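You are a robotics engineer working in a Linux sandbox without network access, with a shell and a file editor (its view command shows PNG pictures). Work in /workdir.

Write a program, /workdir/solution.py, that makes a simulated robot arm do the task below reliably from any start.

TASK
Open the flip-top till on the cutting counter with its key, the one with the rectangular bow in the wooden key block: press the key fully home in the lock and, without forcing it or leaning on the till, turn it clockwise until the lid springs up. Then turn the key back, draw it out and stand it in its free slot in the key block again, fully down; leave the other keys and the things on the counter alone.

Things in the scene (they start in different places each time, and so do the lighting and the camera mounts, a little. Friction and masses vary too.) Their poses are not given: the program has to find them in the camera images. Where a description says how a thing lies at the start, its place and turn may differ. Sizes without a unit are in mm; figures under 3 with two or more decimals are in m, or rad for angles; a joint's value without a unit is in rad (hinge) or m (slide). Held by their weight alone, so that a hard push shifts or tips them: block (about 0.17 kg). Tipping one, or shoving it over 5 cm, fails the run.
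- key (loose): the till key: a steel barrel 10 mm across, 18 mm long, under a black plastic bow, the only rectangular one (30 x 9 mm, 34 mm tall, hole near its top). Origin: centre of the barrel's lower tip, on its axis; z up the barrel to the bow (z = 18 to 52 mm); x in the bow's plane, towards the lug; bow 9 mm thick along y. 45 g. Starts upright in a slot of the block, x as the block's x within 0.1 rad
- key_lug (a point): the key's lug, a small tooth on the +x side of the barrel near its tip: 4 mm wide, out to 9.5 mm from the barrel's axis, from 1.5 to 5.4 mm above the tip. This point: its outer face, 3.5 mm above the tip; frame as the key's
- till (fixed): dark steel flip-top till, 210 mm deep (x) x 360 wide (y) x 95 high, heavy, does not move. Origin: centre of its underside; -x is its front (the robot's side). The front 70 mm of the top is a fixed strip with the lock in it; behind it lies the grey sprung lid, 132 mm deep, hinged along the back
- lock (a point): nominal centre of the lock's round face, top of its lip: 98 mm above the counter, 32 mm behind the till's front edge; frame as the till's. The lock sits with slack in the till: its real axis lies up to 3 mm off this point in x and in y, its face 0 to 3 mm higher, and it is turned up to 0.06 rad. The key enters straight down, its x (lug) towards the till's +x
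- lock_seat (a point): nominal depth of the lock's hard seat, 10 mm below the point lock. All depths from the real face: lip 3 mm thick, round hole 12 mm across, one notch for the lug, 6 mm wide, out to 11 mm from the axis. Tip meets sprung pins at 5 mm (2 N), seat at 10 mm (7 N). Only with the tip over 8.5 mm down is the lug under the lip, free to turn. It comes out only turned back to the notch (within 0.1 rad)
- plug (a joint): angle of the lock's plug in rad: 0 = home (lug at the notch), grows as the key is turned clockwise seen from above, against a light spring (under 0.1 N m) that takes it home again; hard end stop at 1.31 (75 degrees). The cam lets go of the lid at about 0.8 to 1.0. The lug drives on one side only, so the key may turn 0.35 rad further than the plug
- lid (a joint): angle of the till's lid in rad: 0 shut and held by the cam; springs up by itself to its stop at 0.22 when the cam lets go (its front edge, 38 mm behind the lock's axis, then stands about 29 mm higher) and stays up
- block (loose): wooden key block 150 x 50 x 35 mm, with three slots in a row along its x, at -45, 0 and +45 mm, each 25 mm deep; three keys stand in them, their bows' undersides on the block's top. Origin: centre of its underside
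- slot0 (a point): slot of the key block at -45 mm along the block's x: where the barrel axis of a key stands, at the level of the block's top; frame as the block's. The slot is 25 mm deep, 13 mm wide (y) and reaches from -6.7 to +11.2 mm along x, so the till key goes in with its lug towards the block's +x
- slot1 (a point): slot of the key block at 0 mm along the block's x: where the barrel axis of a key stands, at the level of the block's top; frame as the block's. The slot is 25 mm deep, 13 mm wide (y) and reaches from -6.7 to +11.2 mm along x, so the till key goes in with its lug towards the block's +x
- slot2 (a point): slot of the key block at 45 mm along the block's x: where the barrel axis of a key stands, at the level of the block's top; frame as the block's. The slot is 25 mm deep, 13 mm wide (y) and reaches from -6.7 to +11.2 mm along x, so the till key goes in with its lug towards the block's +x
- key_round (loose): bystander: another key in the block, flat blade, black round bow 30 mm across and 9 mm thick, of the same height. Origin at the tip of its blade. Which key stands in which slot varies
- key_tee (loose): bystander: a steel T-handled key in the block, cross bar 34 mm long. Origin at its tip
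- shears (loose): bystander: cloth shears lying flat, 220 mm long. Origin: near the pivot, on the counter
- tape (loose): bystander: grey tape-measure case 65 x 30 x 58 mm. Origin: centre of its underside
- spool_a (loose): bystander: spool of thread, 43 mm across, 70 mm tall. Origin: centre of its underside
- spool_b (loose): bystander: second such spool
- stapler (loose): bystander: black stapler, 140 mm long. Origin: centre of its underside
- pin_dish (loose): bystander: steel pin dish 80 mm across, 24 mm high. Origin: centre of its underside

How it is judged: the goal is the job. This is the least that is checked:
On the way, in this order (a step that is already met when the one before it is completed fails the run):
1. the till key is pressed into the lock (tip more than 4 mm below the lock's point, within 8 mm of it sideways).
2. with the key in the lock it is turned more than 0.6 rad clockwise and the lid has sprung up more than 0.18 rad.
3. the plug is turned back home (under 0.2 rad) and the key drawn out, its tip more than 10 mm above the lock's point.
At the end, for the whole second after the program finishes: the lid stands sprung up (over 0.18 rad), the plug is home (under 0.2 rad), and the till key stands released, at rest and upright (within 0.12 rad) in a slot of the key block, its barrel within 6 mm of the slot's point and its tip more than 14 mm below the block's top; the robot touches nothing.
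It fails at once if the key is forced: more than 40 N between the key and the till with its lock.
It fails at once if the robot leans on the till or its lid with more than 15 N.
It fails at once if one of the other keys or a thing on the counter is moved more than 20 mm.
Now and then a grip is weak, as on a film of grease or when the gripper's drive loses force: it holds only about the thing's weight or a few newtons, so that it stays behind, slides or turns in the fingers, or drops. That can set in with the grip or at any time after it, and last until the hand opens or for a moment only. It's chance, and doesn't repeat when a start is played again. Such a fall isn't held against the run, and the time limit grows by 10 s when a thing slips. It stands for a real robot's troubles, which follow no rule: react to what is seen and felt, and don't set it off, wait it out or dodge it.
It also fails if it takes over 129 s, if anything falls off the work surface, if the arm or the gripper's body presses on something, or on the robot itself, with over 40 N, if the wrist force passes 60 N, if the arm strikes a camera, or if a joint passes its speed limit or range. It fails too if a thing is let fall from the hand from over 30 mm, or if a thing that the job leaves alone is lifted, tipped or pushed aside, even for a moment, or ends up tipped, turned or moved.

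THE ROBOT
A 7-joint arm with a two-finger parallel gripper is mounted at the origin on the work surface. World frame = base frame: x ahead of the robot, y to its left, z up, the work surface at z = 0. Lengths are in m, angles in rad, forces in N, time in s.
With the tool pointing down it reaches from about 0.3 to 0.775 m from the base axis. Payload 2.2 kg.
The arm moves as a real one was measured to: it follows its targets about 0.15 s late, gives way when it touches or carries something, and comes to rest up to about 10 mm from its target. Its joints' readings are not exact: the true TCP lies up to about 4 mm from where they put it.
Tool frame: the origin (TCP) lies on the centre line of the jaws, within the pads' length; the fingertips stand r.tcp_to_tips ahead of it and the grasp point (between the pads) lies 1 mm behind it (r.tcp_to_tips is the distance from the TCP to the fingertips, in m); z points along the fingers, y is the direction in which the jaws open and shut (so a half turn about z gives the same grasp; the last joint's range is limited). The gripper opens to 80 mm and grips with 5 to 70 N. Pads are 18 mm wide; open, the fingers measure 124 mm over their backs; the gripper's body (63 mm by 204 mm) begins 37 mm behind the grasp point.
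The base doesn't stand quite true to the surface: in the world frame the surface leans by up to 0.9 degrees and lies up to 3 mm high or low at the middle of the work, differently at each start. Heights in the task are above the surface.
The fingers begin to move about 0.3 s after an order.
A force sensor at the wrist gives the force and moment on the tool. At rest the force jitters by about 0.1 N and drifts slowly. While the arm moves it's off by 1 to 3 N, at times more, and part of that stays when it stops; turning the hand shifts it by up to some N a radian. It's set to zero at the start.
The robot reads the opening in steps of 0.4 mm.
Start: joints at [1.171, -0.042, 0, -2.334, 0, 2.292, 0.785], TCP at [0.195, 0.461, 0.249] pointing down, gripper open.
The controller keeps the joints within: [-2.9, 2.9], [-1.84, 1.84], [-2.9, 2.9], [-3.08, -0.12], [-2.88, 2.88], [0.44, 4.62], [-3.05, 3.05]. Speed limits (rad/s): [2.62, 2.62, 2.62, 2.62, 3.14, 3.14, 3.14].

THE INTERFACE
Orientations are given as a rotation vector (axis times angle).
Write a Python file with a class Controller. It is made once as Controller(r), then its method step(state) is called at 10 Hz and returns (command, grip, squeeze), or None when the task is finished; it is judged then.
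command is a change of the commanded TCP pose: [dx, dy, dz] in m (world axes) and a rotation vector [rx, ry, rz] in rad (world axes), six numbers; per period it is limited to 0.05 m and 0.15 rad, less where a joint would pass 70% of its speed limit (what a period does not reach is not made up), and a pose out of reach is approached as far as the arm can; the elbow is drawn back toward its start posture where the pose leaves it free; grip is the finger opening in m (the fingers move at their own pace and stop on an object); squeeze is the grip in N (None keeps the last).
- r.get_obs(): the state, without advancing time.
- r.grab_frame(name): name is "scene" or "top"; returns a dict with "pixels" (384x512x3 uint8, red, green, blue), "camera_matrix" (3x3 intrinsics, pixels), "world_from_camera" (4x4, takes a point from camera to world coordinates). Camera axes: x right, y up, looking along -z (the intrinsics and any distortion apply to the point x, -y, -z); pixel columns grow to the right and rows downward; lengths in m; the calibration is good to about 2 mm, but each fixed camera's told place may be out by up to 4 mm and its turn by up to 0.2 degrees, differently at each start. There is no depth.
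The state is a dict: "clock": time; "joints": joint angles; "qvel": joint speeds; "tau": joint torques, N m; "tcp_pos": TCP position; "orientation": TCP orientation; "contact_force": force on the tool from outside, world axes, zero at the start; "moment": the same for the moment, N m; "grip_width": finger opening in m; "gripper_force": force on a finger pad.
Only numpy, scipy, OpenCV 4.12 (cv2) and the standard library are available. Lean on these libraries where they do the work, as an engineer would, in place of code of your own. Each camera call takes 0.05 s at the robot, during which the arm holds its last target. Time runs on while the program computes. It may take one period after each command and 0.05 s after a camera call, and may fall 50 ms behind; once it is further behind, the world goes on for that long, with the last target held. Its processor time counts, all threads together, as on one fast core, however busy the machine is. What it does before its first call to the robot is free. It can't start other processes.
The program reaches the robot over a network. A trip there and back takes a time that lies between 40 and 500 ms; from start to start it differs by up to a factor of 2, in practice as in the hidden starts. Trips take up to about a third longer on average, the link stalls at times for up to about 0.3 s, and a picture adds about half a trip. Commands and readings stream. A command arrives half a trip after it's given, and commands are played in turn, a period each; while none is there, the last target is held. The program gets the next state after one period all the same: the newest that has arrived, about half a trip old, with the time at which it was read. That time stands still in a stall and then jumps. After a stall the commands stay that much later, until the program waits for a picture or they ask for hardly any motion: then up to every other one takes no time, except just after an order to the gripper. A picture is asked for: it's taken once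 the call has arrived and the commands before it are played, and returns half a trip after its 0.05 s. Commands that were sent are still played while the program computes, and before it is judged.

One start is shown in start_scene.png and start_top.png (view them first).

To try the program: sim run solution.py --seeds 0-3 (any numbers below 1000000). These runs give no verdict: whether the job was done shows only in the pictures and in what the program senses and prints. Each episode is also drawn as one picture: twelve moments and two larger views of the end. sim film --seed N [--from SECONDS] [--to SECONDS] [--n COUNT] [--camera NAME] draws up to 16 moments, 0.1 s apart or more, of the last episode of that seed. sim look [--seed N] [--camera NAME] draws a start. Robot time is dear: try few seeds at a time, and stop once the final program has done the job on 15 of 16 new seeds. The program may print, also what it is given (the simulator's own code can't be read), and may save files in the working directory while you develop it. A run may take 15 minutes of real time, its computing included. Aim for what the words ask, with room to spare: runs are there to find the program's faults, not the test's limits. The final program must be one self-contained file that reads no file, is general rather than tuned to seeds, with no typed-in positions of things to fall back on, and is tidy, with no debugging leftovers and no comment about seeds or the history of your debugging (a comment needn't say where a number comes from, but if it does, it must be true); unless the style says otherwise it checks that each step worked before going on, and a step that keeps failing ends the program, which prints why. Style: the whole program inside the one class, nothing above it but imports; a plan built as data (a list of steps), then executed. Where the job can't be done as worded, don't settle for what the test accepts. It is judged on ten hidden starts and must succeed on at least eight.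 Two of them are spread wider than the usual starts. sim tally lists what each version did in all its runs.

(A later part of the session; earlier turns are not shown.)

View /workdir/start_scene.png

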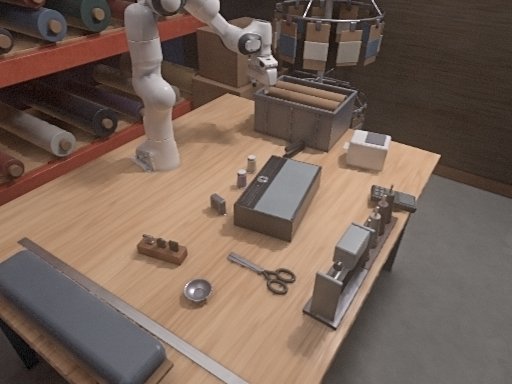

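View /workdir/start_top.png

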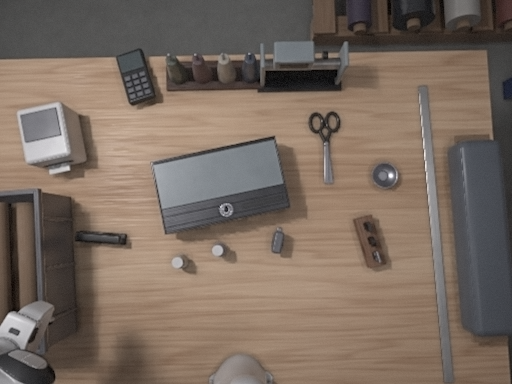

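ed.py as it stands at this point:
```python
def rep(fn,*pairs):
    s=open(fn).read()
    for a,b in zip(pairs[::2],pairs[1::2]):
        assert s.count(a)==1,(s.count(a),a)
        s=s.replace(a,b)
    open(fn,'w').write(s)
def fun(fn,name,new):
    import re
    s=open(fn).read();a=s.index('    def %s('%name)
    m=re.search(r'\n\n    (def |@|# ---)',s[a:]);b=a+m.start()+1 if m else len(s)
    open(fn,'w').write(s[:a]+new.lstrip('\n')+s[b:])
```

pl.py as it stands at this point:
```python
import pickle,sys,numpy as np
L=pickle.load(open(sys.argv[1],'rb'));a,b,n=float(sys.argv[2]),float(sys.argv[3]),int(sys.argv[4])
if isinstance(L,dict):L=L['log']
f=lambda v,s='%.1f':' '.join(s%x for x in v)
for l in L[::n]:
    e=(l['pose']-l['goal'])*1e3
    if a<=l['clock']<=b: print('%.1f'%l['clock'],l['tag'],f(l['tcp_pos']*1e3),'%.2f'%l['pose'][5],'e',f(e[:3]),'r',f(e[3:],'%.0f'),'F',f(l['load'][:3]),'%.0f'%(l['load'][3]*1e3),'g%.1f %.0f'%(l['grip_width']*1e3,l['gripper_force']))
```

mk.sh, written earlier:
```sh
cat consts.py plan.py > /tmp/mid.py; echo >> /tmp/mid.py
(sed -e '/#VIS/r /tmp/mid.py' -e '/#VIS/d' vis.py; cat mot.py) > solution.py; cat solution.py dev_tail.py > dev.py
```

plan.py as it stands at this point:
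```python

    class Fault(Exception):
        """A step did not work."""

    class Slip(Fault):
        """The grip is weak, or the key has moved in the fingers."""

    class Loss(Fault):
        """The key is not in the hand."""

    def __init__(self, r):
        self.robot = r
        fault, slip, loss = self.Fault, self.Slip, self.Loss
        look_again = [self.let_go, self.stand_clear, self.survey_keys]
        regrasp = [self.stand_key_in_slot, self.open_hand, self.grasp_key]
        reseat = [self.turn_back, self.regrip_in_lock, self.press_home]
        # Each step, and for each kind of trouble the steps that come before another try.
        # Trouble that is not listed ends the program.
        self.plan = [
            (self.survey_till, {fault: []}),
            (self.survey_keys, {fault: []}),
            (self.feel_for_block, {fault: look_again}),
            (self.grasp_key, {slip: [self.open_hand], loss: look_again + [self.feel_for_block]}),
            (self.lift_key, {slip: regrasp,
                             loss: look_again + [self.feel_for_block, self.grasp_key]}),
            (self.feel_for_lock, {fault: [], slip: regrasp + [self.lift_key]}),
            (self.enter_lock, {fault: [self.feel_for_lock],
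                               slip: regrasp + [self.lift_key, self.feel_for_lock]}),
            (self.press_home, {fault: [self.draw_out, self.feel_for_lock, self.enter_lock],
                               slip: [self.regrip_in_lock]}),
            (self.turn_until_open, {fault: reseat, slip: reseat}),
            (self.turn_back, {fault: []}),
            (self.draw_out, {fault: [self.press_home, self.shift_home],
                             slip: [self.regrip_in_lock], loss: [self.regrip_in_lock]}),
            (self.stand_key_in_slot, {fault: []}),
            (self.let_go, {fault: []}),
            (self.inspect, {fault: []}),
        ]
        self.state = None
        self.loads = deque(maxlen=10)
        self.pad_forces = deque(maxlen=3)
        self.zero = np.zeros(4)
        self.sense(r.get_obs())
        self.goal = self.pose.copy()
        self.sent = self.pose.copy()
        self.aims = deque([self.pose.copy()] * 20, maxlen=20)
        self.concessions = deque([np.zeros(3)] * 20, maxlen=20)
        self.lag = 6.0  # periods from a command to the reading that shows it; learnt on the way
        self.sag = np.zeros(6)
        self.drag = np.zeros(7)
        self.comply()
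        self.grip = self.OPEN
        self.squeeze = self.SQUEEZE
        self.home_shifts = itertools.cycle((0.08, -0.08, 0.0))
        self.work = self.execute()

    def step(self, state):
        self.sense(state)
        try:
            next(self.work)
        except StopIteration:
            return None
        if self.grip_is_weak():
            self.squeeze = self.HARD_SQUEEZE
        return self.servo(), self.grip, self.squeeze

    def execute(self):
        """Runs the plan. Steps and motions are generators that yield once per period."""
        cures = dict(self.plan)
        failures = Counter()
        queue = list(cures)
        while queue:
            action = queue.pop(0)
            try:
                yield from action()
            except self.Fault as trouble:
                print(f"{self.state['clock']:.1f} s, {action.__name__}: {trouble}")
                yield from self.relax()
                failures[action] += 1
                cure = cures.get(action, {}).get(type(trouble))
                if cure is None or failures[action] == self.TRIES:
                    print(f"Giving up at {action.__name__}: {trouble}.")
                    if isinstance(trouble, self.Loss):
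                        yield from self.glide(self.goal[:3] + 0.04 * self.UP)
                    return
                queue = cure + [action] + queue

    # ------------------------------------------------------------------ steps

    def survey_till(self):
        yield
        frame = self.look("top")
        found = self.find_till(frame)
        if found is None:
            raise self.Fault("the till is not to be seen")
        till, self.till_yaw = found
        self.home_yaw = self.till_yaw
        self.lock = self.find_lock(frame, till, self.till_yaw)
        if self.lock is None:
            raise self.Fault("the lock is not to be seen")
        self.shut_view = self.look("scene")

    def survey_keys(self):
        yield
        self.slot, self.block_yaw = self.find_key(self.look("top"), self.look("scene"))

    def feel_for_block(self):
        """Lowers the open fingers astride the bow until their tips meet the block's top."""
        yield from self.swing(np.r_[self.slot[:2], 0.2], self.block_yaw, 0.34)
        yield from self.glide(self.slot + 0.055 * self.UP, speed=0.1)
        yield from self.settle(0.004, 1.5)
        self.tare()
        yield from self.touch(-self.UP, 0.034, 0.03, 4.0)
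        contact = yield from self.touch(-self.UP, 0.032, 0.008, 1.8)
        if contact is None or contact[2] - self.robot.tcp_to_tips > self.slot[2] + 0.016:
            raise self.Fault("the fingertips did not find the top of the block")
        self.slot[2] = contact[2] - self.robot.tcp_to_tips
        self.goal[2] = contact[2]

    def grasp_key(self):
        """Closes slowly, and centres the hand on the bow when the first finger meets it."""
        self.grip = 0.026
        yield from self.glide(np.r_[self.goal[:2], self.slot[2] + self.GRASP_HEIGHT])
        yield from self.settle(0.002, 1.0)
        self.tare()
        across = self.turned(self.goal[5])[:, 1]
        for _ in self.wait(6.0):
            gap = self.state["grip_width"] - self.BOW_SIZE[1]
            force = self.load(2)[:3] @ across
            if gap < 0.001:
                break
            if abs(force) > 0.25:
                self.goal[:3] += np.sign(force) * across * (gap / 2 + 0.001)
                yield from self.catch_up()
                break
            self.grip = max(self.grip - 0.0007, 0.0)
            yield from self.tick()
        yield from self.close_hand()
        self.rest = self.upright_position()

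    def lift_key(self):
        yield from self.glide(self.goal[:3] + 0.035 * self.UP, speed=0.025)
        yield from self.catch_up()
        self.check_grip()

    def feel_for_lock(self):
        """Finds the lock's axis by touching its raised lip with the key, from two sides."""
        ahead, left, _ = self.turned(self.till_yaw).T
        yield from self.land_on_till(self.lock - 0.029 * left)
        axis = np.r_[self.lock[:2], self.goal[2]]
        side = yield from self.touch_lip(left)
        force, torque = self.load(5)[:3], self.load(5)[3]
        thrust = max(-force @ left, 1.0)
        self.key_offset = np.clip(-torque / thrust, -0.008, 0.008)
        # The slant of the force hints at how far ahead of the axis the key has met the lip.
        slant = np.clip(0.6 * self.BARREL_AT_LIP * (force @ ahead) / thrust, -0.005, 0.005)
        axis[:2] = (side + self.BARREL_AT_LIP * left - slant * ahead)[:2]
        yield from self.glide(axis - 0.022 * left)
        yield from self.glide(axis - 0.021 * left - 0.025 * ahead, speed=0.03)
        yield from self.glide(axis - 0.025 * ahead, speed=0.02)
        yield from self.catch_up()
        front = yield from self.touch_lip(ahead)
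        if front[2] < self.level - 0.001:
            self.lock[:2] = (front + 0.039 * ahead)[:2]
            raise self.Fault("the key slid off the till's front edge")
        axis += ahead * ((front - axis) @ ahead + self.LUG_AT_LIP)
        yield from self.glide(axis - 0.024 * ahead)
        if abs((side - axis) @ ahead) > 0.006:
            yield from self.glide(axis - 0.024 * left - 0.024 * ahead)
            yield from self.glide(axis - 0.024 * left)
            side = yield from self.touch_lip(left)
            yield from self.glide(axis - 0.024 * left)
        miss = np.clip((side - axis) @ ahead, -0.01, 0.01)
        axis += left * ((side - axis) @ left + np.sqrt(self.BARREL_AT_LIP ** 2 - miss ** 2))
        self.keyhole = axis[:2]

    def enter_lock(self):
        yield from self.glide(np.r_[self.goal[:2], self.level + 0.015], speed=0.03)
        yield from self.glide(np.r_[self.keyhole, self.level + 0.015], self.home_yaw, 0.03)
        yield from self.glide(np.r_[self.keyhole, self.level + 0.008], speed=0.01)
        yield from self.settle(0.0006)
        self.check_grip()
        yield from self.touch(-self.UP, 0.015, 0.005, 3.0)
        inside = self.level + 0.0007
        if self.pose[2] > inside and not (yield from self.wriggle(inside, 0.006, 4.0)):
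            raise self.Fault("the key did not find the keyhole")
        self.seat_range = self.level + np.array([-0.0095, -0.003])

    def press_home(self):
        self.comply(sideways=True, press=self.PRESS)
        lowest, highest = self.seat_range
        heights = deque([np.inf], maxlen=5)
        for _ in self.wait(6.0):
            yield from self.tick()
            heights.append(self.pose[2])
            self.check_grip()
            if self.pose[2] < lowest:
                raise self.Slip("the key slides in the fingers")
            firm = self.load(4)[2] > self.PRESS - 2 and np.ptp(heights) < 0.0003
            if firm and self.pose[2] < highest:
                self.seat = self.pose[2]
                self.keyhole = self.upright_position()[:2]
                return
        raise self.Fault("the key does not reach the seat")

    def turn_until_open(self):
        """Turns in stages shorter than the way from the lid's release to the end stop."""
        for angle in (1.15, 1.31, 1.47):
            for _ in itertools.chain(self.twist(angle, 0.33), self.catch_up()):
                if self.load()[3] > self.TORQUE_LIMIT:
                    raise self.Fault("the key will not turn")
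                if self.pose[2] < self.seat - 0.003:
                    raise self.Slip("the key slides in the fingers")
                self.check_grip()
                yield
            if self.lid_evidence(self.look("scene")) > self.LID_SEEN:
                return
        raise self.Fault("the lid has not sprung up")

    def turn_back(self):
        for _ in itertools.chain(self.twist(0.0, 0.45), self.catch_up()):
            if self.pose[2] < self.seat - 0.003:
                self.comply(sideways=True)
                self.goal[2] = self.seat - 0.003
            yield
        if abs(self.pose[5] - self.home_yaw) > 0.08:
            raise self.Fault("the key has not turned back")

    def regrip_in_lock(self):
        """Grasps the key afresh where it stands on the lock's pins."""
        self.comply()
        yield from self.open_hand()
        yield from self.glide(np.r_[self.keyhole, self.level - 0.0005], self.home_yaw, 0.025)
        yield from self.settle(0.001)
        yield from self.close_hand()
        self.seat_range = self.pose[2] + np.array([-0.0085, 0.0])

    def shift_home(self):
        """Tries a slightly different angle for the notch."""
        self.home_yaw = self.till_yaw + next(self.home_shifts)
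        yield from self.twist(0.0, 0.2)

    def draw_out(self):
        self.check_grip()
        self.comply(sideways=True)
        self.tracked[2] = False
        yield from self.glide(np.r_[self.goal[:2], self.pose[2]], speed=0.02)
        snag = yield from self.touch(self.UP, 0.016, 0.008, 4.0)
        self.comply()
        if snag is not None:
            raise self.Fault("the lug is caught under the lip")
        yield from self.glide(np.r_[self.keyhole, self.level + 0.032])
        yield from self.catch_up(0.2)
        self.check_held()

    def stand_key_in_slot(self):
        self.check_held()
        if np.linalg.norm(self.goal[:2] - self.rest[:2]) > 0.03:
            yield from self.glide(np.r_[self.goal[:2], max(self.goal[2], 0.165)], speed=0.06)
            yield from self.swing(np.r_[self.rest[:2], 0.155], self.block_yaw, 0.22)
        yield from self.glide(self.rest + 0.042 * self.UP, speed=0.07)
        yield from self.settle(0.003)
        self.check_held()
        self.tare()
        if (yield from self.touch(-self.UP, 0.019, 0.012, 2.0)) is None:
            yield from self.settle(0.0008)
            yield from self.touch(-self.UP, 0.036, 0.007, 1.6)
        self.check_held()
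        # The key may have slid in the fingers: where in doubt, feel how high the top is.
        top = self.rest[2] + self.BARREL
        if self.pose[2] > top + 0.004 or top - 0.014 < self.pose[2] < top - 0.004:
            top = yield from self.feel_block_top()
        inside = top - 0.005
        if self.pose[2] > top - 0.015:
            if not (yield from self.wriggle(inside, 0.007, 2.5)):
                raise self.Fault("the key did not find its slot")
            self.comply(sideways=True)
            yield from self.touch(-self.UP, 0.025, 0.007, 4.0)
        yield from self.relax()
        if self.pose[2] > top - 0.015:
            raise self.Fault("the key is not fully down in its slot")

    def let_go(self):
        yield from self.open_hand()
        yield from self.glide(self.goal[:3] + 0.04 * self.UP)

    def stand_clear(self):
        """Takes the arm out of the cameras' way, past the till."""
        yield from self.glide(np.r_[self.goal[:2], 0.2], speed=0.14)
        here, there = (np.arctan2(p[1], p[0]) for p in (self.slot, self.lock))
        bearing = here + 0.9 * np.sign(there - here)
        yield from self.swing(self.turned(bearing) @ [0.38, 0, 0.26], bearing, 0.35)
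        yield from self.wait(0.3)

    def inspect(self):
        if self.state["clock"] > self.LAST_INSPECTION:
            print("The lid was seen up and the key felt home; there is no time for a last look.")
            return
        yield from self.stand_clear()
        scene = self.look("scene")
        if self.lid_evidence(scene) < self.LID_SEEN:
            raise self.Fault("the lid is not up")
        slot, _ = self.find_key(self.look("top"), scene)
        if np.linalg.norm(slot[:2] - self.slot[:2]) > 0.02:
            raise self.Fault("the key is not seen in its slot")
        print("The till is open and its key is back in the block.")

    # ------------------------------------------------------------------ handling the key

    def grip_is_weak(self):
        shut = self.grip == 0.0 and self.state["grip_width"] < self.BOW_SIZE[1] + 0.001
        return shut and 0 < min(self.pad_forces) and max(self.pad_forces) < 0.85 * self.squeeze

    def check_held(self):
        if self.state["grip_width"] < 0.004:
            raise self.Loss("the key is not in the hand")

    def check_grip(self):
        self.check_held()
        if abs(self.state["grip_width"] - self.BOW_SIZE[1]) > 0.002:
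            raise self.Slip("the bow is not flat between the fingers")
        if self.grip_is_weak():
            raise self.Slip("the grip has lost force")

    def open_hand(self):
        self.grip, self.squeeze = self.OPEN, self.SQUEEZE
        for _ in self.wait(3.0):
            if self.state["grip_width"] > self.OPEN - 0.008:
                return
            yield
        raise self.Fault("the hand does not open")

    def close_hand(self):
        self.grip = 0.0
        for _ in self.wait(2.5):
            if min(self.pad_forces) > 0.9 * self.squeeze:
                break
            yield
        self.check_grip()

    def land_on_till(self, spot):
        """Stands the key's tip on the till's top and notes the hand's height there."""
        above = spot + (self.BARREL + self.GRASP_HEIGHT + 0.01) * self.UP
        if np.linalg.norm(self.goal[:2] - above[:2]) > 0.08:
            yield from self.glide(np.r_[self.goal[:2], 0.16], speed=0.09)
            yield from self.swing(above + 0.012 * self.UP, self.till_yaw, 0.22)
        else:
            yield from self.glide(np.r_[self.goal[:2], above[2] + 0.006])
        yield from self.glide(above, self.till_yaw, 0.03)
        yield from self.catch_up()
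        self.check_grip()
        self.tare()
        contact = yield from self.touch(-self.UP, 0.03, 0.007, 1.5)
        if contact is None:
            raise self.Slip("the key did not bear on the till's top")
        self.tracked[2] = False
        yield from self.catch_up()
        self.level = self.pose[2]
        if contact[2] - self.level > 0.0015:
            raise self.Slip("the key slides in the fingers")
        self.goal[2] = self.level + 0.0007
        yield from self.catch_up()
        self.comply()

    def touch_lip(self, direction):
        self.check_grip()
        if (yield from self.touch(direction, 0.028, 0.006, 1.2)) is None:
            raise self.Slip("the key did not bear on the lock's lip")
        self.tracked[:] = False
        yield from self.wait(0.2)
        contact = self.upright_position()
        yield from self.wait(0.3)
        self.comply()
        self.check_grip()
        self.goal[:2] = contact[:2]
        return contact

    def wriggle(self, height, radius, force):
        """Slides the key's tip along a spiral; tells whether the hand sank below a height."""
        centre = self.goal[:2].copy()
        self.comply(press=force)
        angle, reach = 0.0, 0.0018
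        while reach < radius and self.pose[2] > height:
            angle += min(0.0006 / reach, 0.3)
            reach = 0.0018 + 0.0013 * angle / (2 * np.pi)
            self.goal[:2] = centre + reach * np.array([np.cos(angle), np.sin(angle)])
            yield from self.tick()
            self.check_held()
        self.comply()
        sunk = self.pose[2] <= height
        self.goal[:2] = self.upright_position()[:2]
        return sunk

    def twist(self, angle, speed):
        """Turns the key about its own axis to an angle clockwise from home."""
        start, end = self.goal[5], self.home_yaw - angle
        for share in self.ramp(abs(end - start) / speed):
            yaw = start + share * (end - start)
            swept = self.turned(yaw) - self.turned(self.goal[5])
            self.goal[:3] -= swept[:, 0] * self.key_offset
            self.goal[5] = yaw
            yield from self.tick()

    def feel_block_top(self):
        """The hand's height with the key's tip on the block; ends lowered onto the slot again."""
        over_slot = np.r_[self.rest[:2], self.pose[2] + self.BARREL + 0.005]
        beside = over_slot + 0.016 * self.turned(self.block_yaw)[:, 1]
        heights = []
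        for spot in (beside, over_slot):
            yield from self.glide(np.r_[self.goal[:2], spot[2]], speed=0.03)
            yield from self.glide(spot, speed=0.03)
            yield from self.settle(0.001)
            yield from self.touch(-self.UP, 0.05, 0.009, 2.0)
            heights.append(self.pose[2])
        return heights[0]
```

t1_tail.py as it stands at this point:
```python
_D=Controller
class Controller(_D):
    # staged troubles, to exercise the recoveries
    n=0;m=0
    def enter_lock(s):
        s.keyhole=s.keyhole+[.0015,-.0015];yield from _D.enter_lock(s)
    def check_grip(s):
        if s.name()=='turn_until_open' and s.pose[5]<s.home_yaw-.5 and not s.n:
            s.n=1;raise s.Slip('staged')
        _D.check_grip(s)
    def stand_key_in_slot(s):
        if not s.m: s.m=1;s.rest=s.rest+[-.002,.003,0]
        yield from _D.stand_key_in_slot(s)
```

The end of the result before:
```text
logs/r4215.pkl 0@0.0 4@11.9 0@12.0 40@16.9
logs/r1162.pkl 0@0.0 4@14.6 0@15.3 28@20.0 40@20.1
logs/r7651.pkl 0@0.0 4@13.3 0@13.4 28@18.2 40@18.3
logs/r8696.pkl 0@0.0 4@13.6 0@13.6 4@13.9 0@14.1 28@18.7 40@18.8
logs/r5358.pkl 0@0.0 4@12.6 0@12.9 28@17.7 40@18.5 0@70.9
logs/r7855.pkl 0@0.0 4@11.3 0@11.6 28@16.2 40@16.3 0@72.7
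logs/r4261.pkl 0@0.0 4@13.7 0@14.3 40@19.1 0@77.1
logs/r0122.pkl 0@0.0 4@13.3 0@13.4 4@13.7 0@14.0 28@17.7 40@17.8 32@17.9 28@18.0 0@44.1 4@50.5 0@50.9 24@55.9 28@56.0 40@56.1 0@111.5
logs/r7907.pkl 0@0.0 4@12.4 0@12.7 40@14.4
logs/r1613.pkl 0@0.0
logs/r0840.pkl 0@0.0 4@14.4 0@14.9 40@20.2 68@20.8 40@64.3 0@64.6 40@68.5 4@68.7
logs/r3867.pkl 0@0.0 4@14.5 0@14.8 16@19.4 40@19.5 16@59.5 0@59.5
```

```bash
cd /workdir; python3 - <<'E'
from ed import *
fun('plan.py','regrip_in_lock','''
    def regrip_in_lock(self):
        """Grasps the key afresh in the lock, easing off first lest the pins throw it out."""
        self.comply(sideways=True, press=0.8)
        for _ in self.wait(5.0):
            if self.load(3)[2] < 1.8:
                break
            yield
        self.comply()
        yield from self.open_hand()
        yield from self.glide(np.r_[self.keyhole, self.level - 0.0005], self.home_yaw, 0.025)
        yield from self.settle(0.001)
        yield from self.close_hand()
        self.seat_range = self.pose[2] + np.array([-0.0085, 0.0])
''')
fun('plan.py','close_hand','''
    def close_hand(self):
        self.grip = 0.0
        for _ in self.wait(2.0):
            if self.state["grip_width"] < self.BOW_SIZE[1] + 0.0005:
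                break
            yield from self.tick()
        for _ in self.wait(0.4):
            yield from self.tick()
        self.holding = True
        self.check_grip()
''')
fun('plan.py','grip_is_weak','''
    def grip_is_weak(self):
        return self.holding and max(self.pad_forces) < 0.85 * self.squeeze
''')
rep('plan.py','''        self.grip, self.squeeze = self.OPEN, self.SQUEEZE
''','''        self.grip, self.squeeze, self.holding = self.OPEN, self.SQUEEZE, False
''','''        self.grip = self.OPEN
        self.squeeze = self.SQUEEZE
''','''        self.grip, self.squeeze, self.holding = self.OPEN, self.SQUEEZE, False
''','''        self.state = None
''','''        self.cures = dict(self.plan)
        self.cures[self.regrip_in_lock] = {slip: []}
        self.state = None
''','''        cures = dict(self.plan)
''','','queue = list(cures)','queue = [action for action, _ in self.plan]','cure = cures.get','cure = self.cures.get')
E
sh mk.sh; cat dev.py t1_tail.py > t1.py; sed -i 's/s.keyhole=s.keyhole+\[.0015,-.0015\];//' t1.py
cat dev.py - > t3.py <<'E'
_D=Controller
class Controller(_D):
    # staged: a slip reported at the lift and before drawing out
    n=0;m=0
    def check_grip(s):
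        if s.name()=='draw_out' and not s.n: s.n=1;raise s.Slip('staged')
        if s.name()=='lift_key' and not s.m: s.m=1;raise s.Slip('staged')
        _D.check_grip(s)
E
sim run t1.py --seeds 10; sim run t3.py --seeds 11
```

```text
undefined set() unused set()
seed 10: ran (120.27 s, 1.96 s of it while the program computed)
  peaks (forces smoothed over 0.04 s; joint_speed as a share of its limit): {'wrist_N': 13.89, 'joint_speed': 0.3}
  printed:
    id 0840
    54.1 s, turn_until_open: staged
    The till is open and its key is back in the block.
    survey_@0 survey_@0 feel_fo@2 grasp_k@15 lift_ke@21 feel_fo@23 enter_l@42 press_h@49 turn_un@52 turn_ba@55 regrip_@57 press_h@67 turn_un@70 turn_ba@74 draw_ou@78 stand_k@83 let_go@111 inspect@114 end@116
    key 390.8 -266.6 0.201; lid 0.21; WRIG stand 13.6s [2.2 3.8]; lid 0.33; key 389.2 -257.3 0.108
    lag 7.1 hole-cam [ 4.6 -2. ] off -0.8 seat -5.7 level 132.6
seed 10 drawn, picture: /workdir/pics/film_67_10.png
1 run
seed 11: ran (87.82 s, 1.04 s of it while the program computed)
  peaks (forces smoothed over 0.04 s; joint_speed as a share of its limit): {'wrist_N': 14.84, 'joint_speed': 0.22}
  printed:
    id 3867
    21.5 s, lift_key: staged
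    75.9 s, draw_out: staged
    84.2 s, regrip_in_lock: the key is not in the hand
    Giving up at regrip_in_lock: the key is not in the hand.
    survey_@0 survey_@0 feel_fo@1 grasp_k@14 lift_ke@19 stand_k@22 open_ha@31 grasp_k@32 lift_ke@37 feel_fo@39 enter_l@58 press_h@66 turn_un@68 turn_ba@72 draw_ou@76 regrip_@77 end@86
    key 456.7 -340.1 -0.219; lid 0.49
    lag 6.7 hole-cam [4.2 0.5] off 2.4 seat -6.7 level 126.4
seed 11 drawn, picture: /workdir/pics/film_68_11.png
1 run
```

```bash
cd /workdir; python3 pl.py logs/r3867.pkl 75.5 84 2; echo; python3 pl.py logs/r0840.pkl 57 67 5; echo;  python3 pl.py logs/r0840.pkl 92 111 5; sim tally | tail -3
```

View /workdir/pics/film_68_11.png

```text
75.5 turn_ba 507.3 71.4 119.6 -0.28 e 4.5 1.0 11.1 r -1 1 -46 F -0.7 -0.6 12.0 -6 g8.7 40
75.7 turn_ba 507.3 71.3 119.6 -0.25 e 4.5 1.1 11.1 r -1 0 -18 F -0.6 -1.1 12.2 -17 g8.7 40
75.9 draw_ou 507.3 71.3 119.6 -0.25 e 0.0 0.0 -0.0 r -1 0 0 F -0.6 -1.3 11.9 -9 g8.7 40
76.1 draw_ou 507.2 71.3 119.6 -0.24 e -0.0 0.0 -0.0 r -1 0 2 F -0.5 -1.4 12.0 -11 g8.7 40
76.3 draw_ou 507.2 71.3 119.6 -0.24 e -0.0 0.0 -0.0 r -1 -0 3 F -0.4 -1.5 12.0 -13 g8.7 40
76.5 draw_ou 507.4 71.3 119.8 -0.24 e 0.1 -0.0 0.2 r -1 -1 3 F -0.3 -0.6 6.4 -2 g8.7 40
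76.7 regrip_ 508.1 71.1 122.7 -0.24 e 0.9 -0.2 3.1 r -3 7 3 F -2.6 -0.5 4.3 -0 g8.7 40
76.9 regrip_ 508.2 71.1 122.9 -0.24 e 1.3 -0.2 2.9 r -3 9 3 F -2.1 -0.1 3.8 -1 g8.7 40
77.1 regrip_ 508.2 71.0 122.9 -0.24 e 1.8 -0.3 2.2 r -3 9 3 F -2.0 0.2 4.0 8 g8.7 40
77.3 regrip_ 508.2 70.9 122.9 -0.24 e 2.2 -0.4 1.7 r -3 9 3 F -2.0 0.3 4.0 -1 g8.7 40
77.5 regrip_ 508.2 70.9 122.9 -0.24 e 2.4 -0.4 1.4 r -4 9 3 F -2.0 0.4 4.0 -2 g8.7 40
77.8 regrip_ 508.1 70.9 122.9 -0.24 e 2.4 -0.4 0.9 r -3 9 2 F -1.1 0.4 3.6 7 g8.7 40
78.0 regrip_ 508.1 70.9 123.0 -0.25 e 2.4 -0.4 0.6 r -3 8 0 F -0.8 0.4 3.7 7 g8.7 40
78.2 regrip_ 508.0 70.9 123.3 -0.25 e 2.4 -0.5 0.5 r -2 6 -1 F -0.6 0.4 3.7 2 g8.7 40
78.3 regrip_ 508.0 70.8 123.5 -0.25 e 2.3 -0.5 0.4 r -2 5 -2 F -0.6 0.3 3.4 -1 g8.7 40
78.5 regrip_ 508.0 70.8 123.8 -0.25 e 2.4 -0.5 0.4 r -2 5 -2 F -0.5 0.3 3.1 5 g8.7 40
78.8 regrip_ 508.0 70.8 124.0 -0.25 e 2.3 -0.5 0.4 r -2 4 -3 F -0.4 0.3 2.6 2 g8.7 40
79.0 regrip_ 507.9 70.8 124.1 -0.25 e 2.3 -0.5 0.2 r -2 3 -3 F -0.4 0.3 2.9 6 g8.7 40
79.2 regrip_ 507.9 70.9 124.3 -0.25 e 2.3 -0.4 0.1 r -2 3 -3 F -0.4 0.3 2.7 11 g8.7 40
79.4 regrip_ 507.9 70.8 124.5 -0.25 e 2.3 -0.5 0.1 r -2 2 -3 F -0.3 0.2 2.4 -4 g8.7 40
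79.6 regrip_ 507.9 70.9 124.6 -0.25 e 2.3 -0.5 0.1 r -2 2 -3 F -0.4 0.2 2.5 7 g8.7 40
79.7 regrip_ 507.9 70.9 124.7 -0.25 e 2.3 -0.4 0.0 r -2 2 -3 F -0.4 0.2 1.9 10 g8.7 40
79.9 regrip_ 507.9 70.8 124.8 -0.25 e 2.3 -0.5 0.0 r -2 1 -4 F -0.5 0.2 2.3 6 g8.7 40
80.2 regrip_ 507.9 70.9 124.9 -0.25 e 2.3 -0.5 -0.1 r -2 1 -4 F -0.4 0.2 2.2 5 g8.7 40
80.4 regrip_ 507.9 70.8 124.9 -0.25 e 2.3 -0.5 -0.1 r -2 1 -4 F -0.3 0.2 1.9 8 g8.7 40
80.5 regrip_ 507.8 70.8 125.0 -0.25 e 2.2 -0.5 -0.2 r -1 1 -3 F -0.4 0.2 1.6 -2 g8.7 40
80.7 regrip_ 507.8 70.8 125.0 -0.25 e 2.2 -0.5 -0.2 r -1 1 -3 F -0.3 0.2 1.5 4 g8.7 40
80.9 regrip_ 507.8 70.8 125.0 -0.25 e 2.2 -0.5 -0.2 r -1 1 -2 F -0.3 0.2 1.7 5 g8.7 40
81.2 regrip_ 507.8 70.8 125.0 -0.25 e 2.2 -0.5 -0.2 r -1 1 -2 F -0.2 0.2 1.6 8 g8.7 40
81.4 regrip_ 507.7 70.8 125.0 -0.25 e 2.1 -0.5 -0.2 r -1 1 -1 F 0.1 0.0 1.5 3 g8.7 40
81.6 regrip_ 506.9 70.9 124.5 -0.25 e 1.3 -0.4 -0.6 r -1 1 -1 F -0.1 0.0 1.0 2 g18.9 0
81.7 regrip_ 506.6 71.0 124.3 -0.25 e -0.6 0.1 -1.6 r -1 1 -13 F -0.1 0.0 1.1 1 g31.4 0
81.9 regrip_ 506.4 71.1 124.3 -0.25 e -0.8 0.2 -1.6 r -1 1 -13 F -0.1 0.0 0.8 4 g32.1 0
82.1 regrip_ 506.1 71.2 124.5 -0.25 e -1.1 0.3 -1.4 r -1 1 -12 F -0.1 0.0 1.1 5 g32.1 0
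82.3 regrip_ 506.1 71.1 124.5 -0.25 e -1.1 0.1 -1.4 r -1 1 -11 F -0.1 0.0 1.0 0 g32.1 0
82.5 regrip_ 507.6 70.4 125.6 -0.24 e 0.4 -0.6 -0.3 r -1 -2 -3 F -0.0 -0.0 1.0 -4 g32.1 0
82.8 regrip_ 507.6 70.4 125.6 -0.24 e 0.4 -0.6 -0.3 r -1 -2 -0 F -0.1 0.0 0.6 7 g32.1 0
82.9 regrip_ 507.6 70.4 125.6 -0.23 e 0.4 -0.6 -0.3 r -1 -2 -0 F -0.1 -0.0 1.0 4 g32.1 0
83.1 regrip_ 507.6 70.4 125.6 -0.24 e 0.4 -0.6 -0.3 r -0 -2 -1 F -0.1 0.0 1.0 -0 g32.1 0
83.4 regrip_ 507.6 70.7 125.6 -0.24 e 0.4 -0.3 -0.3 r 0 -2 -1 F -0.1 0.0 0.7 6 g32.1 0
83.6 regrip_ 507.7 70.8 125.7 -0.23 e 0.5 -0.1 -0.2 r 0 -2 -0 F -0.1 0.0 0.5 7 g24.2 0
83.7 regrip_ 507.9 70.9 125.8 -0.23 e 0.7 -0.0 -0.1 r 0 -3 -0 F -0.1 -0.0 0.6 1 g11.3 0
83.9 regrip_ 508.0 71.0 125.9 -0.23 e 0.8 0.1 -0.0 r 0 -3 0 F -0.1 0.0 0.8 1 g0.4 0

57.5 regrip_ 553.1 158.9 128.4 -0.16 e 0.9 -0.2 -2.0 r -3 4 15 F -0.9 -1.6 6.1 -5 g8.7 40
58.0 regrip_ 553.1 158.9 129.5 -0.16 e 1.7 0.5 -2.2 r -3 2 15 F -1.5 -1.6 4.0 -1 g8.7 40
58.5 regrip_ 553.1 158.8 130.4 -0.16 e 2.2 0.7 -2.3 r -3 1 15 F -1.3 -0.7 3.3 1 g8.7 40
59.0 regrip_ 553.0 158.7 131.0 -0.16 e 2.2 0.5 -2.2 r -1 1 12 F -0.7 -0.1 2.8 3 g8.7 40
59.4 regrip_ 553.0 158.6 131.5 -0.17 e 2.2 0.4 -2.1 r 1 0 10 F -0.4 -0.1 2.2 1 g8.7 40
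60.0 regrip_ 553.0 158.6 131.8 -0.17 e 2.2 0.4 -2.1 r 1 0 6 F -0.4 0.0 2.1 4 g8.7 40
60.5 regrip_ 553.0 158.5 131.9 -0.17 e 2.3 0.4 -2.4 r 2 0 4 F -0.7 0.1 1.9 11 g8.7 40
61.0 regrip_ 553.0 158.5 132.0 -0.17 e 2.5 0.4 -2.5 r 2 0 3 F -0.4 0.2 1.5 3 g8.7 40
61.5 regrip_ 553.0 158.5 132.1 -0.17 e 2.5 0.3 -2.5 r 1 -0 3 F -0.1 0.2 1.3 6 g8.7 40
62.0 regrip_ 552.0 158.2 132.1 -0.17 e 0.6 -0.4 -1.2 r 0 1 2 F 0.1 0.0 0.6 5 g27.6 0
62.5 regrip_ 551.3 158.1 133.0 -0.17 e -1.1 -0.9 0.9 r -0 -0 2 F 0.1 0.1 0.3 7 g32.1 0
63.0 regrip_ 550.7 158.3 131.9 -0.18 e -1.7 -0.7 -0.2 r -1 2 2 F 0.1 0.0 0.6 12 g32.1 0
63.5 regrip_ 550.7 158.3 131.9 -0.18 e -1.7 -0.7 -0.2 r -1 2 1 F 0.1 0.1 0.6 10 g32.1 0
64.0 regrip_ 550.7 158.3 131.8 -0.18 e -1.7 -0.7 -0.3 r -1 2 0 F 0.0 0.1 0.6 -1 g32.1 0
64.5 regrip_ 551.0 158.4 131.8 -0.18 e -1.4 -0.6 -0.3 r -1 2 0 F 0.0 0.0 0.6 1 g32.1 0
65.0 regrip_ 551.6 158.7 131.7 -0.18 e -0.8 -0.3 -0.4 r 0 -1 -1 F 0.1 0.0 0.6 4 g32.1 0
65.5 regrip_ 552.1 158.8 131.7 -0.18 e -0.3 -0.1 -0.4 r 1 -2 -2 F 0.1 0.0 0.7 2 g32.1 0
66.0 regrip_ 552.7 159.1 132.2 -0.18 e 0.3 0.2 0.1 r 1 -3 -1 F 0.0 0.0 0.6 5 g20.4 0
66.5 regrip_ 552.9 159.0 132.3 -0.18 e 0.5 0.0 0.2 r 1 -3 -2 F -0.5 -0.5 1.1 -3 g8.7 40
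67.0 press_h 552.9 159.0 132.3 -0.18 e 0.5 0.1 6.8 r 1 -3 -2 F -0.4 -0.6 0.8 -2 g8.7 40

92.3 stand_k 388.2 -267.7 77.1 0.20 e -0.0 -0.2 3.3 r -1 1 3 F 0.0 0.0 0.1 9 g8.7 40
92.8 stand_k 388.2 -267.7 76.9 0.20 e -0.0 -0.1 6.6 r -0 0 1 F -0.0 0.0 -0.1 6 g8.7 40
93.3 stand_k 387.9 -267.8 73.3 0.20 e -0.3 -0.2 6.6 r 1 -1 -2 F -0.0 -0.0 -0.1 6 g8.7 40
93.8 stand_k 388.2 -268.0 71.7 0.20 e -1.7 -1.0 7.8 r 1 -2 -3 F -0.6 0.2 2.7 2 g8.7 40
94.2 stand_k 388.6 -268.1 71.6 0.20 e 0.8 -2.7 6.8 r 0 -4 -3 F -1.1 0.4 5.5 4 g8.7 40
94.8 stand_k 389.6 -267.7 71.6 0.20 e 3.9 -0.2 5.6 r -1 -4 -3 F -0.7 -0.7 5.4 2 g8.7 40
95.3 stand_k 389.6 -267.7 71.6 0.20 e 2.5 2.3 4.5 r -4 -3 3 F 0.2 0.1 5.2 10 g8.7 40
95.8 stand_k 389.3 -268.3 71.6 0.20 e -0.7 1.6 4.0 r -4 -3 3 F 0.6 0.8 3.8 10 g8.7 40
96.3 stand_k 388.7 -269.6 71.7 0.20 e -2.6 -2.3 4.4 r -4 -3 -1 F 0.1 0.3 1.2 -2 g8.7 40
96.8 stand_k 389.7 -269.4 71.6 0.20 e -0.2 -4.7 4.3 r -2 -3 -1 F -0.7 -0.1 3.2 6 g8.7 40
97.3 stand_k 390.8 -268.0 71.6 0.20 e 3.8 -3.8 3.9 r -1 -3 -2 F -0.6 -0.6 4.1 6 g8.7 40
97.8 stand_k 390.5 -266.8 71.6 0.20 e 5.7 -0.6 3.3 r -1 -3 -1 F 0.7 -0.6 4.4 3 g8.7 40
98.2 stand_k 388.5 -265.3 71.6 0.20 e 3.9 3.2 3.0 r -0 -2 -1 F 0.8 -0.3 3.5 7 g8.7 40
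98.8 stand_k 386.4 -265.7 71.7 0.20 e 0.2 5.2 2.8 r 1 -1 -4 F 0.5 0.7 3.2 18 g8.7 40
99.2 stand_k 385.2 -267.5 71.7 0.19 e -3.8 4.1 2.9 r 1 0 -7 F 0.3 0.5 2.0 9 g8.7 40
99.8 stand_k 386.3 -269.7 71.7 0.20 e -5.3 0.4 3.0 r 1 3 -5 F -0.3 0.3 2.1 11 g8.7 40
100.3 stand_k 388.9 -270.5 71.6 0.20 e -3.7 -3.1 2.9 r -0 2 -1 F -0.4 0.0 2.4 5 g8.7 40
100.8 stand_k 390.3 -269.6 71.6 0.20 e -1.3 -5.0 2.9 r -0 1 1 F -0.3 -0.4 2.6 6 g8.7 40
101.3 stand_k 391.1 -268.1 71.6 0.21 e 2.0 -5.1 2.8 r 1 1 4 F -0.1 -0.6 3.2 4 g8.7 40
101.8 stand_k 390.7 -265.9 71.6 0.21 e 4.5 -2.7 2.8 r 0 -1 7 F 0.4 -0.5 2.8 5 g8.7 40
102.3 stand_k 388.6 -264.3 71.7 0.21 e 4.7 0.8 2.8 r 0 -2 6 F 0.6 -0.3 2.9 5 g8.7 40
102.8 stand_k 386.7 -263.0 71.7 0.21 e 3.6 4.9 2.9 r 1 -1 5 F 0.7 -0.0 2.9 8 g8.7 40
103.3 stand_k 385.1 -264.2 71.7 0.20 e 1.0 6.6 2.7 r 1 -1 1 F 0.6 0.7 3.0 9 g8.7 40
103.8 stand_k 383.8 -266.8 71.7 0.20 e -2.6 5.7 2.9 r 1 -1 -5 F 0.1 0.6 2.1 -0 g8.7 40
104.3 stand_k 384.7 -269.5 71.7 0.19 e -4.7 3.3 3.0 r 1 0 -9 F -0.2 0.4 2.0 10 g8.7 40
104.8 stand_k 387.0 -271.3 71.7 0.19 e -5.0 0.2 2.9 r 1 1 -8 F -0.3 0.2 1.9 -2 g8.7 40
105.3 stand_k 389.0 -272.7 71.6 0.20 e -4.7 -3.7 2.9 r 0 1 -5 F -0.4 0.2 1.9 6 g8.7 40
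105.8 stand_k 390.9 -271.9 70.7 0.20 e -2.8 -5.9 2.5 r 1 2 -1 F 0.2 0.0 -0.0 4 g8.7 40
106.3 stand_k 392.2 -269.1 69.5 0.21 e -0.2 -5.7 2.5 r 2 3 5 F 0.0 -0.3 -0.1 5 g8.7 40
106.8 stand_k 391.8 -266.0 68.3 0.21 e 2.0 -4.2 1.9 r 3 4 10 F 0.1 -0.3 0.1 8 g8.7 40
107.3 stand_k 390.9 -264.1 67.0 0.21 e 4.1 -2.5 1.6 r 1 1 8 F 0.1 -0.3 -0.2 2 g8.7 40
107.8 stand_k 389.3 -263.1 65.8 0.20 e -1.1 0.7 3.3 r -0 -0 2 F 0.6 -0.1 -0.0 18 g8.7 40
108.3 stand_k 388.7 -262.7 65.6 0.20 e -1.7 1.1 6.7 r -2 -2 1 F 0.0 0.0 0.1 6 g8.7 40
108.8 stand_k 389.2 -263.0 62.1 0.20 e -1.3 0.8 6.7 r 1 2 1 F 0.0 0.0 0.3 6 g8.7 40
109.3 stand_k 388.9 -262.9 58.8 0.20 e -1.5 0.9 6.8 r 3 5 0 F 0.1 0.0 -0.0 6 g8.7 40
109.8 stand_k 388.9 -262.9 55.3 0.20 e -1.5 0.9 6.8 r 2 4 -0 F 0.0 0.0 -0.0 2 g8.7 40
110.3 stand_k 389.4 -263.2 53.7 0.20 e -1.0 0.5 8.6 r -1 0 -0 F -0.1 0.2 2.4 11 g8.7 40
110.8 stand_k 389.9 -263.6 53.6 0.20 e 0.1 -0.0 -0.0 r -2 -2 0 F -0.9 0.7 6.5 7 g8.7 40
version 13, t1.py: 1 runs, on seeds 10; peak wrist force 14 N, highest fall 0 mm, largest shift of a thing to be left alone 7 mm
version 14, t3.py: 1 runs, on seeds 11; peak wrist force 15 N, highest fall 161 mm, largest shift of a thing to be left alone 1 mm
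The program as it stands hasn't run.
```

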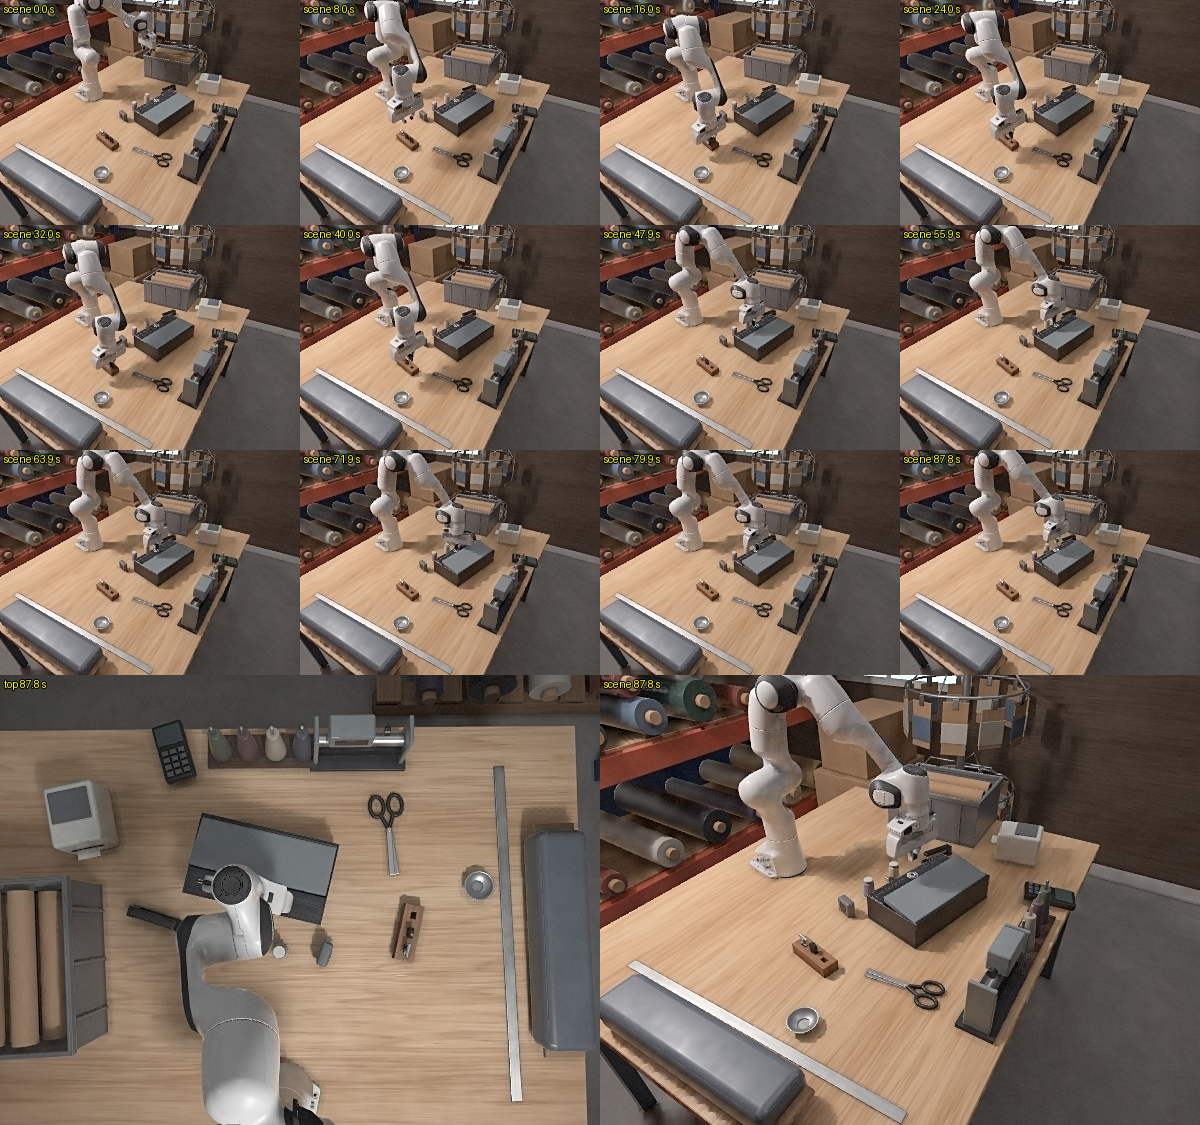

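```bash
cd /workdir; python3 - <<'E'
from ed import *
s=open('plan.py').read()
a=s.index('        look_again =');b=s.index('        self.state = None')
s=s[:a]+'''        look_again = [self.let_go, self.stand_clear, self.survey_keys]
        # The key can topple if it is released in the lock, so it is regrasped in its slot.
        regrasp = [self.stand_key_in_slot, self.open_hand, self.grasp_key]
        reinsert = [self.draw_out, *regrasp, self.lift_key, self.enter_lock]
        # Each step, and for each kind of trouble the steps that come before another try.
        # Trouble that is not listed ends the program.
        self.plan = [
            (self.survey_till, {fault: []}),
            (self.survey_keys, {fault: []}),
            (self.feel_for_block, {fault: look_again}),
            (self.grasp_key, {slip: [self.open_hand], loss: [*look_again, self.feel_for_block]}),
            (self.lift_key, {slip: regrasp,
                             loss: [*look_again, self.feel_for_block, self.grasp_key]}),
            (self.feel_for_lock, {fault: [], slip: [*regrasp, self.lift_key]}),
            (self.enter_lock, {fault: [self.feel_for_lock], slip: [*regrasp, self.lift_key]}),
            (self.press_home, {fault: [self.draw_out, self.feel_for_lock, self.enter_lock],
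                               slip: reinsert}),
            (self.turn_until_open, {fault: [self.turn_back, self.press_home],
                                    slip: [self.turn_back, *reinsert, self.press_home]}),
            (self.turn_back, {fault: []}),
            (self.draw_out, {fault: [self.shift_home], loss: [self.grasp_in_lock]}),
            (self.stand_key_in_slot, {fault: []}),
            (self.let_go, {fault: []}),
            (self.inspect, {fault: []}),
        ]
'''+s[b:]
open('plan.py','w').write(s)
rep('plan.py','        failures = Counter()\n','        cures = dict(self.plan)\n        failures = Counter()\n','self.cures.get','cures.get')
fun('plan.py','regrip_in_lock','''
    def grasp_in_lock(self):
        """Goes back for a key that has stayed behind on the lock's pins."""
        yield from self.open_hand()
        yield from self.glide(np.r_[self.keyhole, self.level], self.home_yaw, 0.025)
        yield from self.settle(0.001)
        yield from self.close_hand()
        self.check_held()
''')
fun('plan.py','turn_until_open','''
    def turn_until_open(self):
        """Turns in stages shorter than the way from the lid's release to the end stop."""
        for angle in (1.15, 1.31, 1.47):
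            for _ in self.twist(angle, 0.33):
                if self.load()[3] > self.TORQUE_LIMIT:
                    raise self.Fault("the key will not turn")
                self.check_flat()
                yield
            if self.lid_evidence(self.look("scene")) > self.LID_SEEN:
                return
        raise self.Fault("the lid has not sprung up")
''')
fun('plan.py','turn_back','''
    def turn_back(self):
        self.push[:2] = 0.0
        yield from self.twist(0.0, 0.45)
        if abs(self.pose[5] - self.home_yaw) > 0.08:
            raise self.Fault("the key has not turned back")
''')
fun('plan.py','twist','''
    def twist(self, angle, speed):
        """Turns the key about its own axis to an angle clockwise from home."""
        start, end = self.goal[5], self.home_yaw - angle
        shares = np.r_[self.ramp(abs(end - start) / speed), np.ones(round(self.lag) + 1)]
        for yaw in start + shares * (end - start):
            swept = self.turned(yaw) - self.turned(self.goal[5])
            self.goal[:3] -= swept[:, 0] * self.key_offset
            self.goal[5] = yaw
            if self.pose[2] < self.seat - 0.002:
                # The fingers slide down the bow: stop pressing, the lip keeps the key in.
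                self.comply(sideways=True)
                self.goal[2] = self.seat
            yield from self.tick()
''')
fun('plan.py','check_grip','''
    def check_flat(self):
        self.check_held()
        if abs(self.state["grip_width"] - self.BOW_SIZE[1]) > 0.002:
            raise self.Slip("the bow is not flat between the fingers")

    def check_grip(self):
        self.check_flat()
        if self.grip_is_weak():
            raise self.Slip("the grip has lost force")
''')
rep('plan.py','''        self.holding = True
        self.check_grip()
''','''        self.holding = True
''','''        yield from self.close_hand()
        self.rest''','''        yield from self.close_hand()
        self.check_grip()
        self.rest''','''    def draw_out(self):
        self.check_grip()
''','''    def draw_out(self):
''','''        self.seat_range = self.level + np.array([-0.0095, -0.003])
''','','''        lowest, highest = self.seat_range
''','','''            self.check_grip()
            if self.pose[2] < lowest:''','''            if self.pose[2] < self.level - 0.0095:''','self.pose[2] < highest','self.pose[2] < self.level - 0.003',
'''        raise self.Fault("the key does not reach''','''        self.check_grip()
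        raise self.Fault("the key does not reach''',
'''        yield from self.glide(np.r_[self.goal[:2], self.level + 0.015], speed=0.03)
        yield from self.glide(np.r_[self.keyhole, self.level + 0.015], self.home_yaw, 0.03)
''','''        yield from self.carry_over_till(np.r_[self.keyhole, self.level + 0.015])
''','''        above = spot + (self.BARREL + self.GRASP_HEIGHT + 0.01) * self.UP
        if np.linalg.norm(self.goal[:2] - above[:2]) > 0.08:
            yield from self.glide(np.r_[self.goal[:2], 0.16], speed=0.09)
            yield from self.swing(above + 0.012 * self.UP, self.till_yaw, 0.22)
        else:
            yield from self.glide(np.r_[self.goal[:2], above[2] + 0.006])
        yield from self.glide(above, self.till_yaw, 0.03)
''','''        yield from self.carry_over_till(spot + (self.BARREL + self.GRASP_HEIGHT + 0.013) * self.UP)
''','self.touch(-self.UP, 0.03, 0.007, 1.5)','self.touch(-self.UP, 0.032, 0.007, 1.5)','''    def land_on_till(''','''    def carry_over_till(self, position):
        if np.linalg.norm(self.goal[:2] - position[:2]) > 0.08:
            yield from self.glide(np.r_[self.goal[:2], 0.165], speed=0.09)
            yield from self.swing(position + 0.012 * self.UP, self.till_yaw, 0.22)
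        else:
            yield from self.glide(np.r_[self.goal[:2], position[2]], speed=0.03)
        yield from self.glide(position, self.till_yaw, 0.03)

    def land_on_till(''','''        inside = top - 0.005
''','','self.wriggle(inside, 0.007, 2.5)','self.wriggle(self.pose[2] - 0.002, 0.007, 2.0)','''        self.comply(press=force)
''','''        self.comply(press=force)
        self.goal[2] = self.pose[2] - force / self.CONTACT_STIFFNESS[2] - 0.001
''')
# the step made here is still on its way to the arm: let the force loop know
rep('plan.py','''        self.goal[2] = self.pose[2] - force / self.CONTACT_STIFFNESS[2] - 0.001
''','''        relief = max(self.pose[2] - force / self.CONTACT_STIFFNESS[2] - self.goal[2], 0) / 2
        self.goal[2] += relief
''')
E
sh mk.sh
cat dev.py - > t3.py <<'E'
_D=Controller
class Controller(_D):
    n=0
    def press_home(s):
        yield from _D.press_home(s)
        if not s.n: s.n=1;raise s.Slip('staged')
E
sim run t3.py --seeds 11; sim run dev.py --seeds 12-15
```

```text
undefined set() unused set()
seed 11: ran (120.32 s, 0.97 s of it while the program computed)
  peaks (forces smoothed over 0.04 s; joint_speed as a share of its limit): {'wrist_N': 14.48, 'joint_speed': 0.22}
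  printed:
    id 3867
    51.6 s, press_home: staged
    The lid was seen up and the key felt home; there is no time for a last look.
    survey_@0 survey_@0 feel_fo@1 grasp_k@14 lift_ke@20 feel_fo@22 enter_l@41 press_h@49 draw_ou@52 stand_k@57 open_ha@70 grasp_k@71 lift_ke@76 enter_l@78 press_h@88 turn_un@90 turn_ba@94 draw_ou@98 stand_k@103 let_go@116 end@119
    key 456.7 -340.2 -0.219; lid 0.51
    lag 6.0 hole-cam [4.2 0.5] off 4.1 seat -6.7 level 126.0
seed 11 drawn, picture: /workdir/pics/film_69_11.png
1 run
seed 12: ran (90.78 s, 2.08 s of it while the program computed)
  peaks (forces smoothed over 0.04 s; joint_speed as a share of its limit): {'wrist_N': 12.35, 'joint_speed': 0.22}
  printed:
    id 5229
    18.1 s, grasp_key: the grip has lost force
    The till is open and its key is back in the block.
    survey_@0 survey_@0 feel_fo@1 grasp_k@13 open_ha@19 grasp_k@20 lift_ke@24 feel_fo@26 enter_l@45 press_h@51 turn_un@53 turn_ba@59 draw_ou@64 stand_k@68 let_go@82 inspect@84 end@87
    key 340.2 -351.5 -0.238; lid 0.05; lid 0.45; lid 0.35; key 340.4 -349.3 -0.260
    lag 6.0 hole-cam [ 2.7 -3. ] off -0.9 seat -5.0 level 129.3
seed 13: ran (79.41 s, 1.88 s of it while the program computed)
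  peaks (forces smoothed over 0.04 s; joint_speed as a share of its limit): {'wrist_N': 12.81, 'joint_speed': 0.22}
  printed:
    id 2161
    The till is open and its key is back in the block.
    survey_@0 survey_@0 feel_fo@1 grasp_k@12 lift_ke@18 feel_fo@20 enter_l@37 press_h@44 turn_un@46 turn_ba@50 draw_ou@54 stand_k@58 let_go@71 inspect@73 end@76
    key 439.3 -306.9 -0.315; lid 0.67; lid 0.54; key 439.8 -304.8 -0.311
    lag 5.2 hole-cam [-0.8 -5.3] off -2.1 seat -4.8 level 130.0
seed 14: ran (78.87 s, 1.68 s of it while the program computed)
  peaks (forces smoothed over 0.04 s; joint_speed as a share of its limit): {'wrist_N': 12.27, 'joint_speed': 0.22}
  printed:
    id 2491
    The till is open and its key is back in the block.
    survey_@0 survey_@0 feel_fo@1 grasp_k@12 lift_ke@18 feel_fo@20 enter_l@37 press_h@44 turn_un@46 turn_ba@50 draw_ou@54 stand_k@59 let_go@71 inspect@73 end@76
    key 412.8 -325.2 0.133; lid 0.33; lid 0.33; key 412.8 -323.7 0.117
    lag 5.0 hole-cam [-0.2 -3.8] off 0.5 seat -5.3 level 130.7
seed 15: ran (89.2 s, 2.07 s of it while the program computed)
  peaks (forces smoothed over 0.04 s; joint_speed as a share of its limit): {'wrist_N': 13.93, 'joint_speed': 0.26}
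  printed:
    id 4860
    The till is open and its key is back in the block.
    survey_@0 survey_@0 feel_fo@2 grasp_k@16 lift_ke@21 feel_fo@23 enter_l@43 press_h@51 turn_un@52 turn_ba@57 draw_ou@61 stand_k@66 let_go@80 inspect@82 end@85
    key 382.2 -402.8 -0.095; lid 0.55; lid 0.60; key 381.9 -402.2 -0.100
    lag 6.9 hole-cam [ 4.2 -0.5] off -3.4 seat -4.4 level 128.4
seed 12 drawn, picture: /workdir/pics/film_73_12.png
seed 13 drawn, picture: /workdir/pics/film_73_13.png
seed 14 drawn, picture: /workdir/pics/film_73_14.png
seed 15 drawn, picture: /workdir/pics/film_73_15.png
4 run
```

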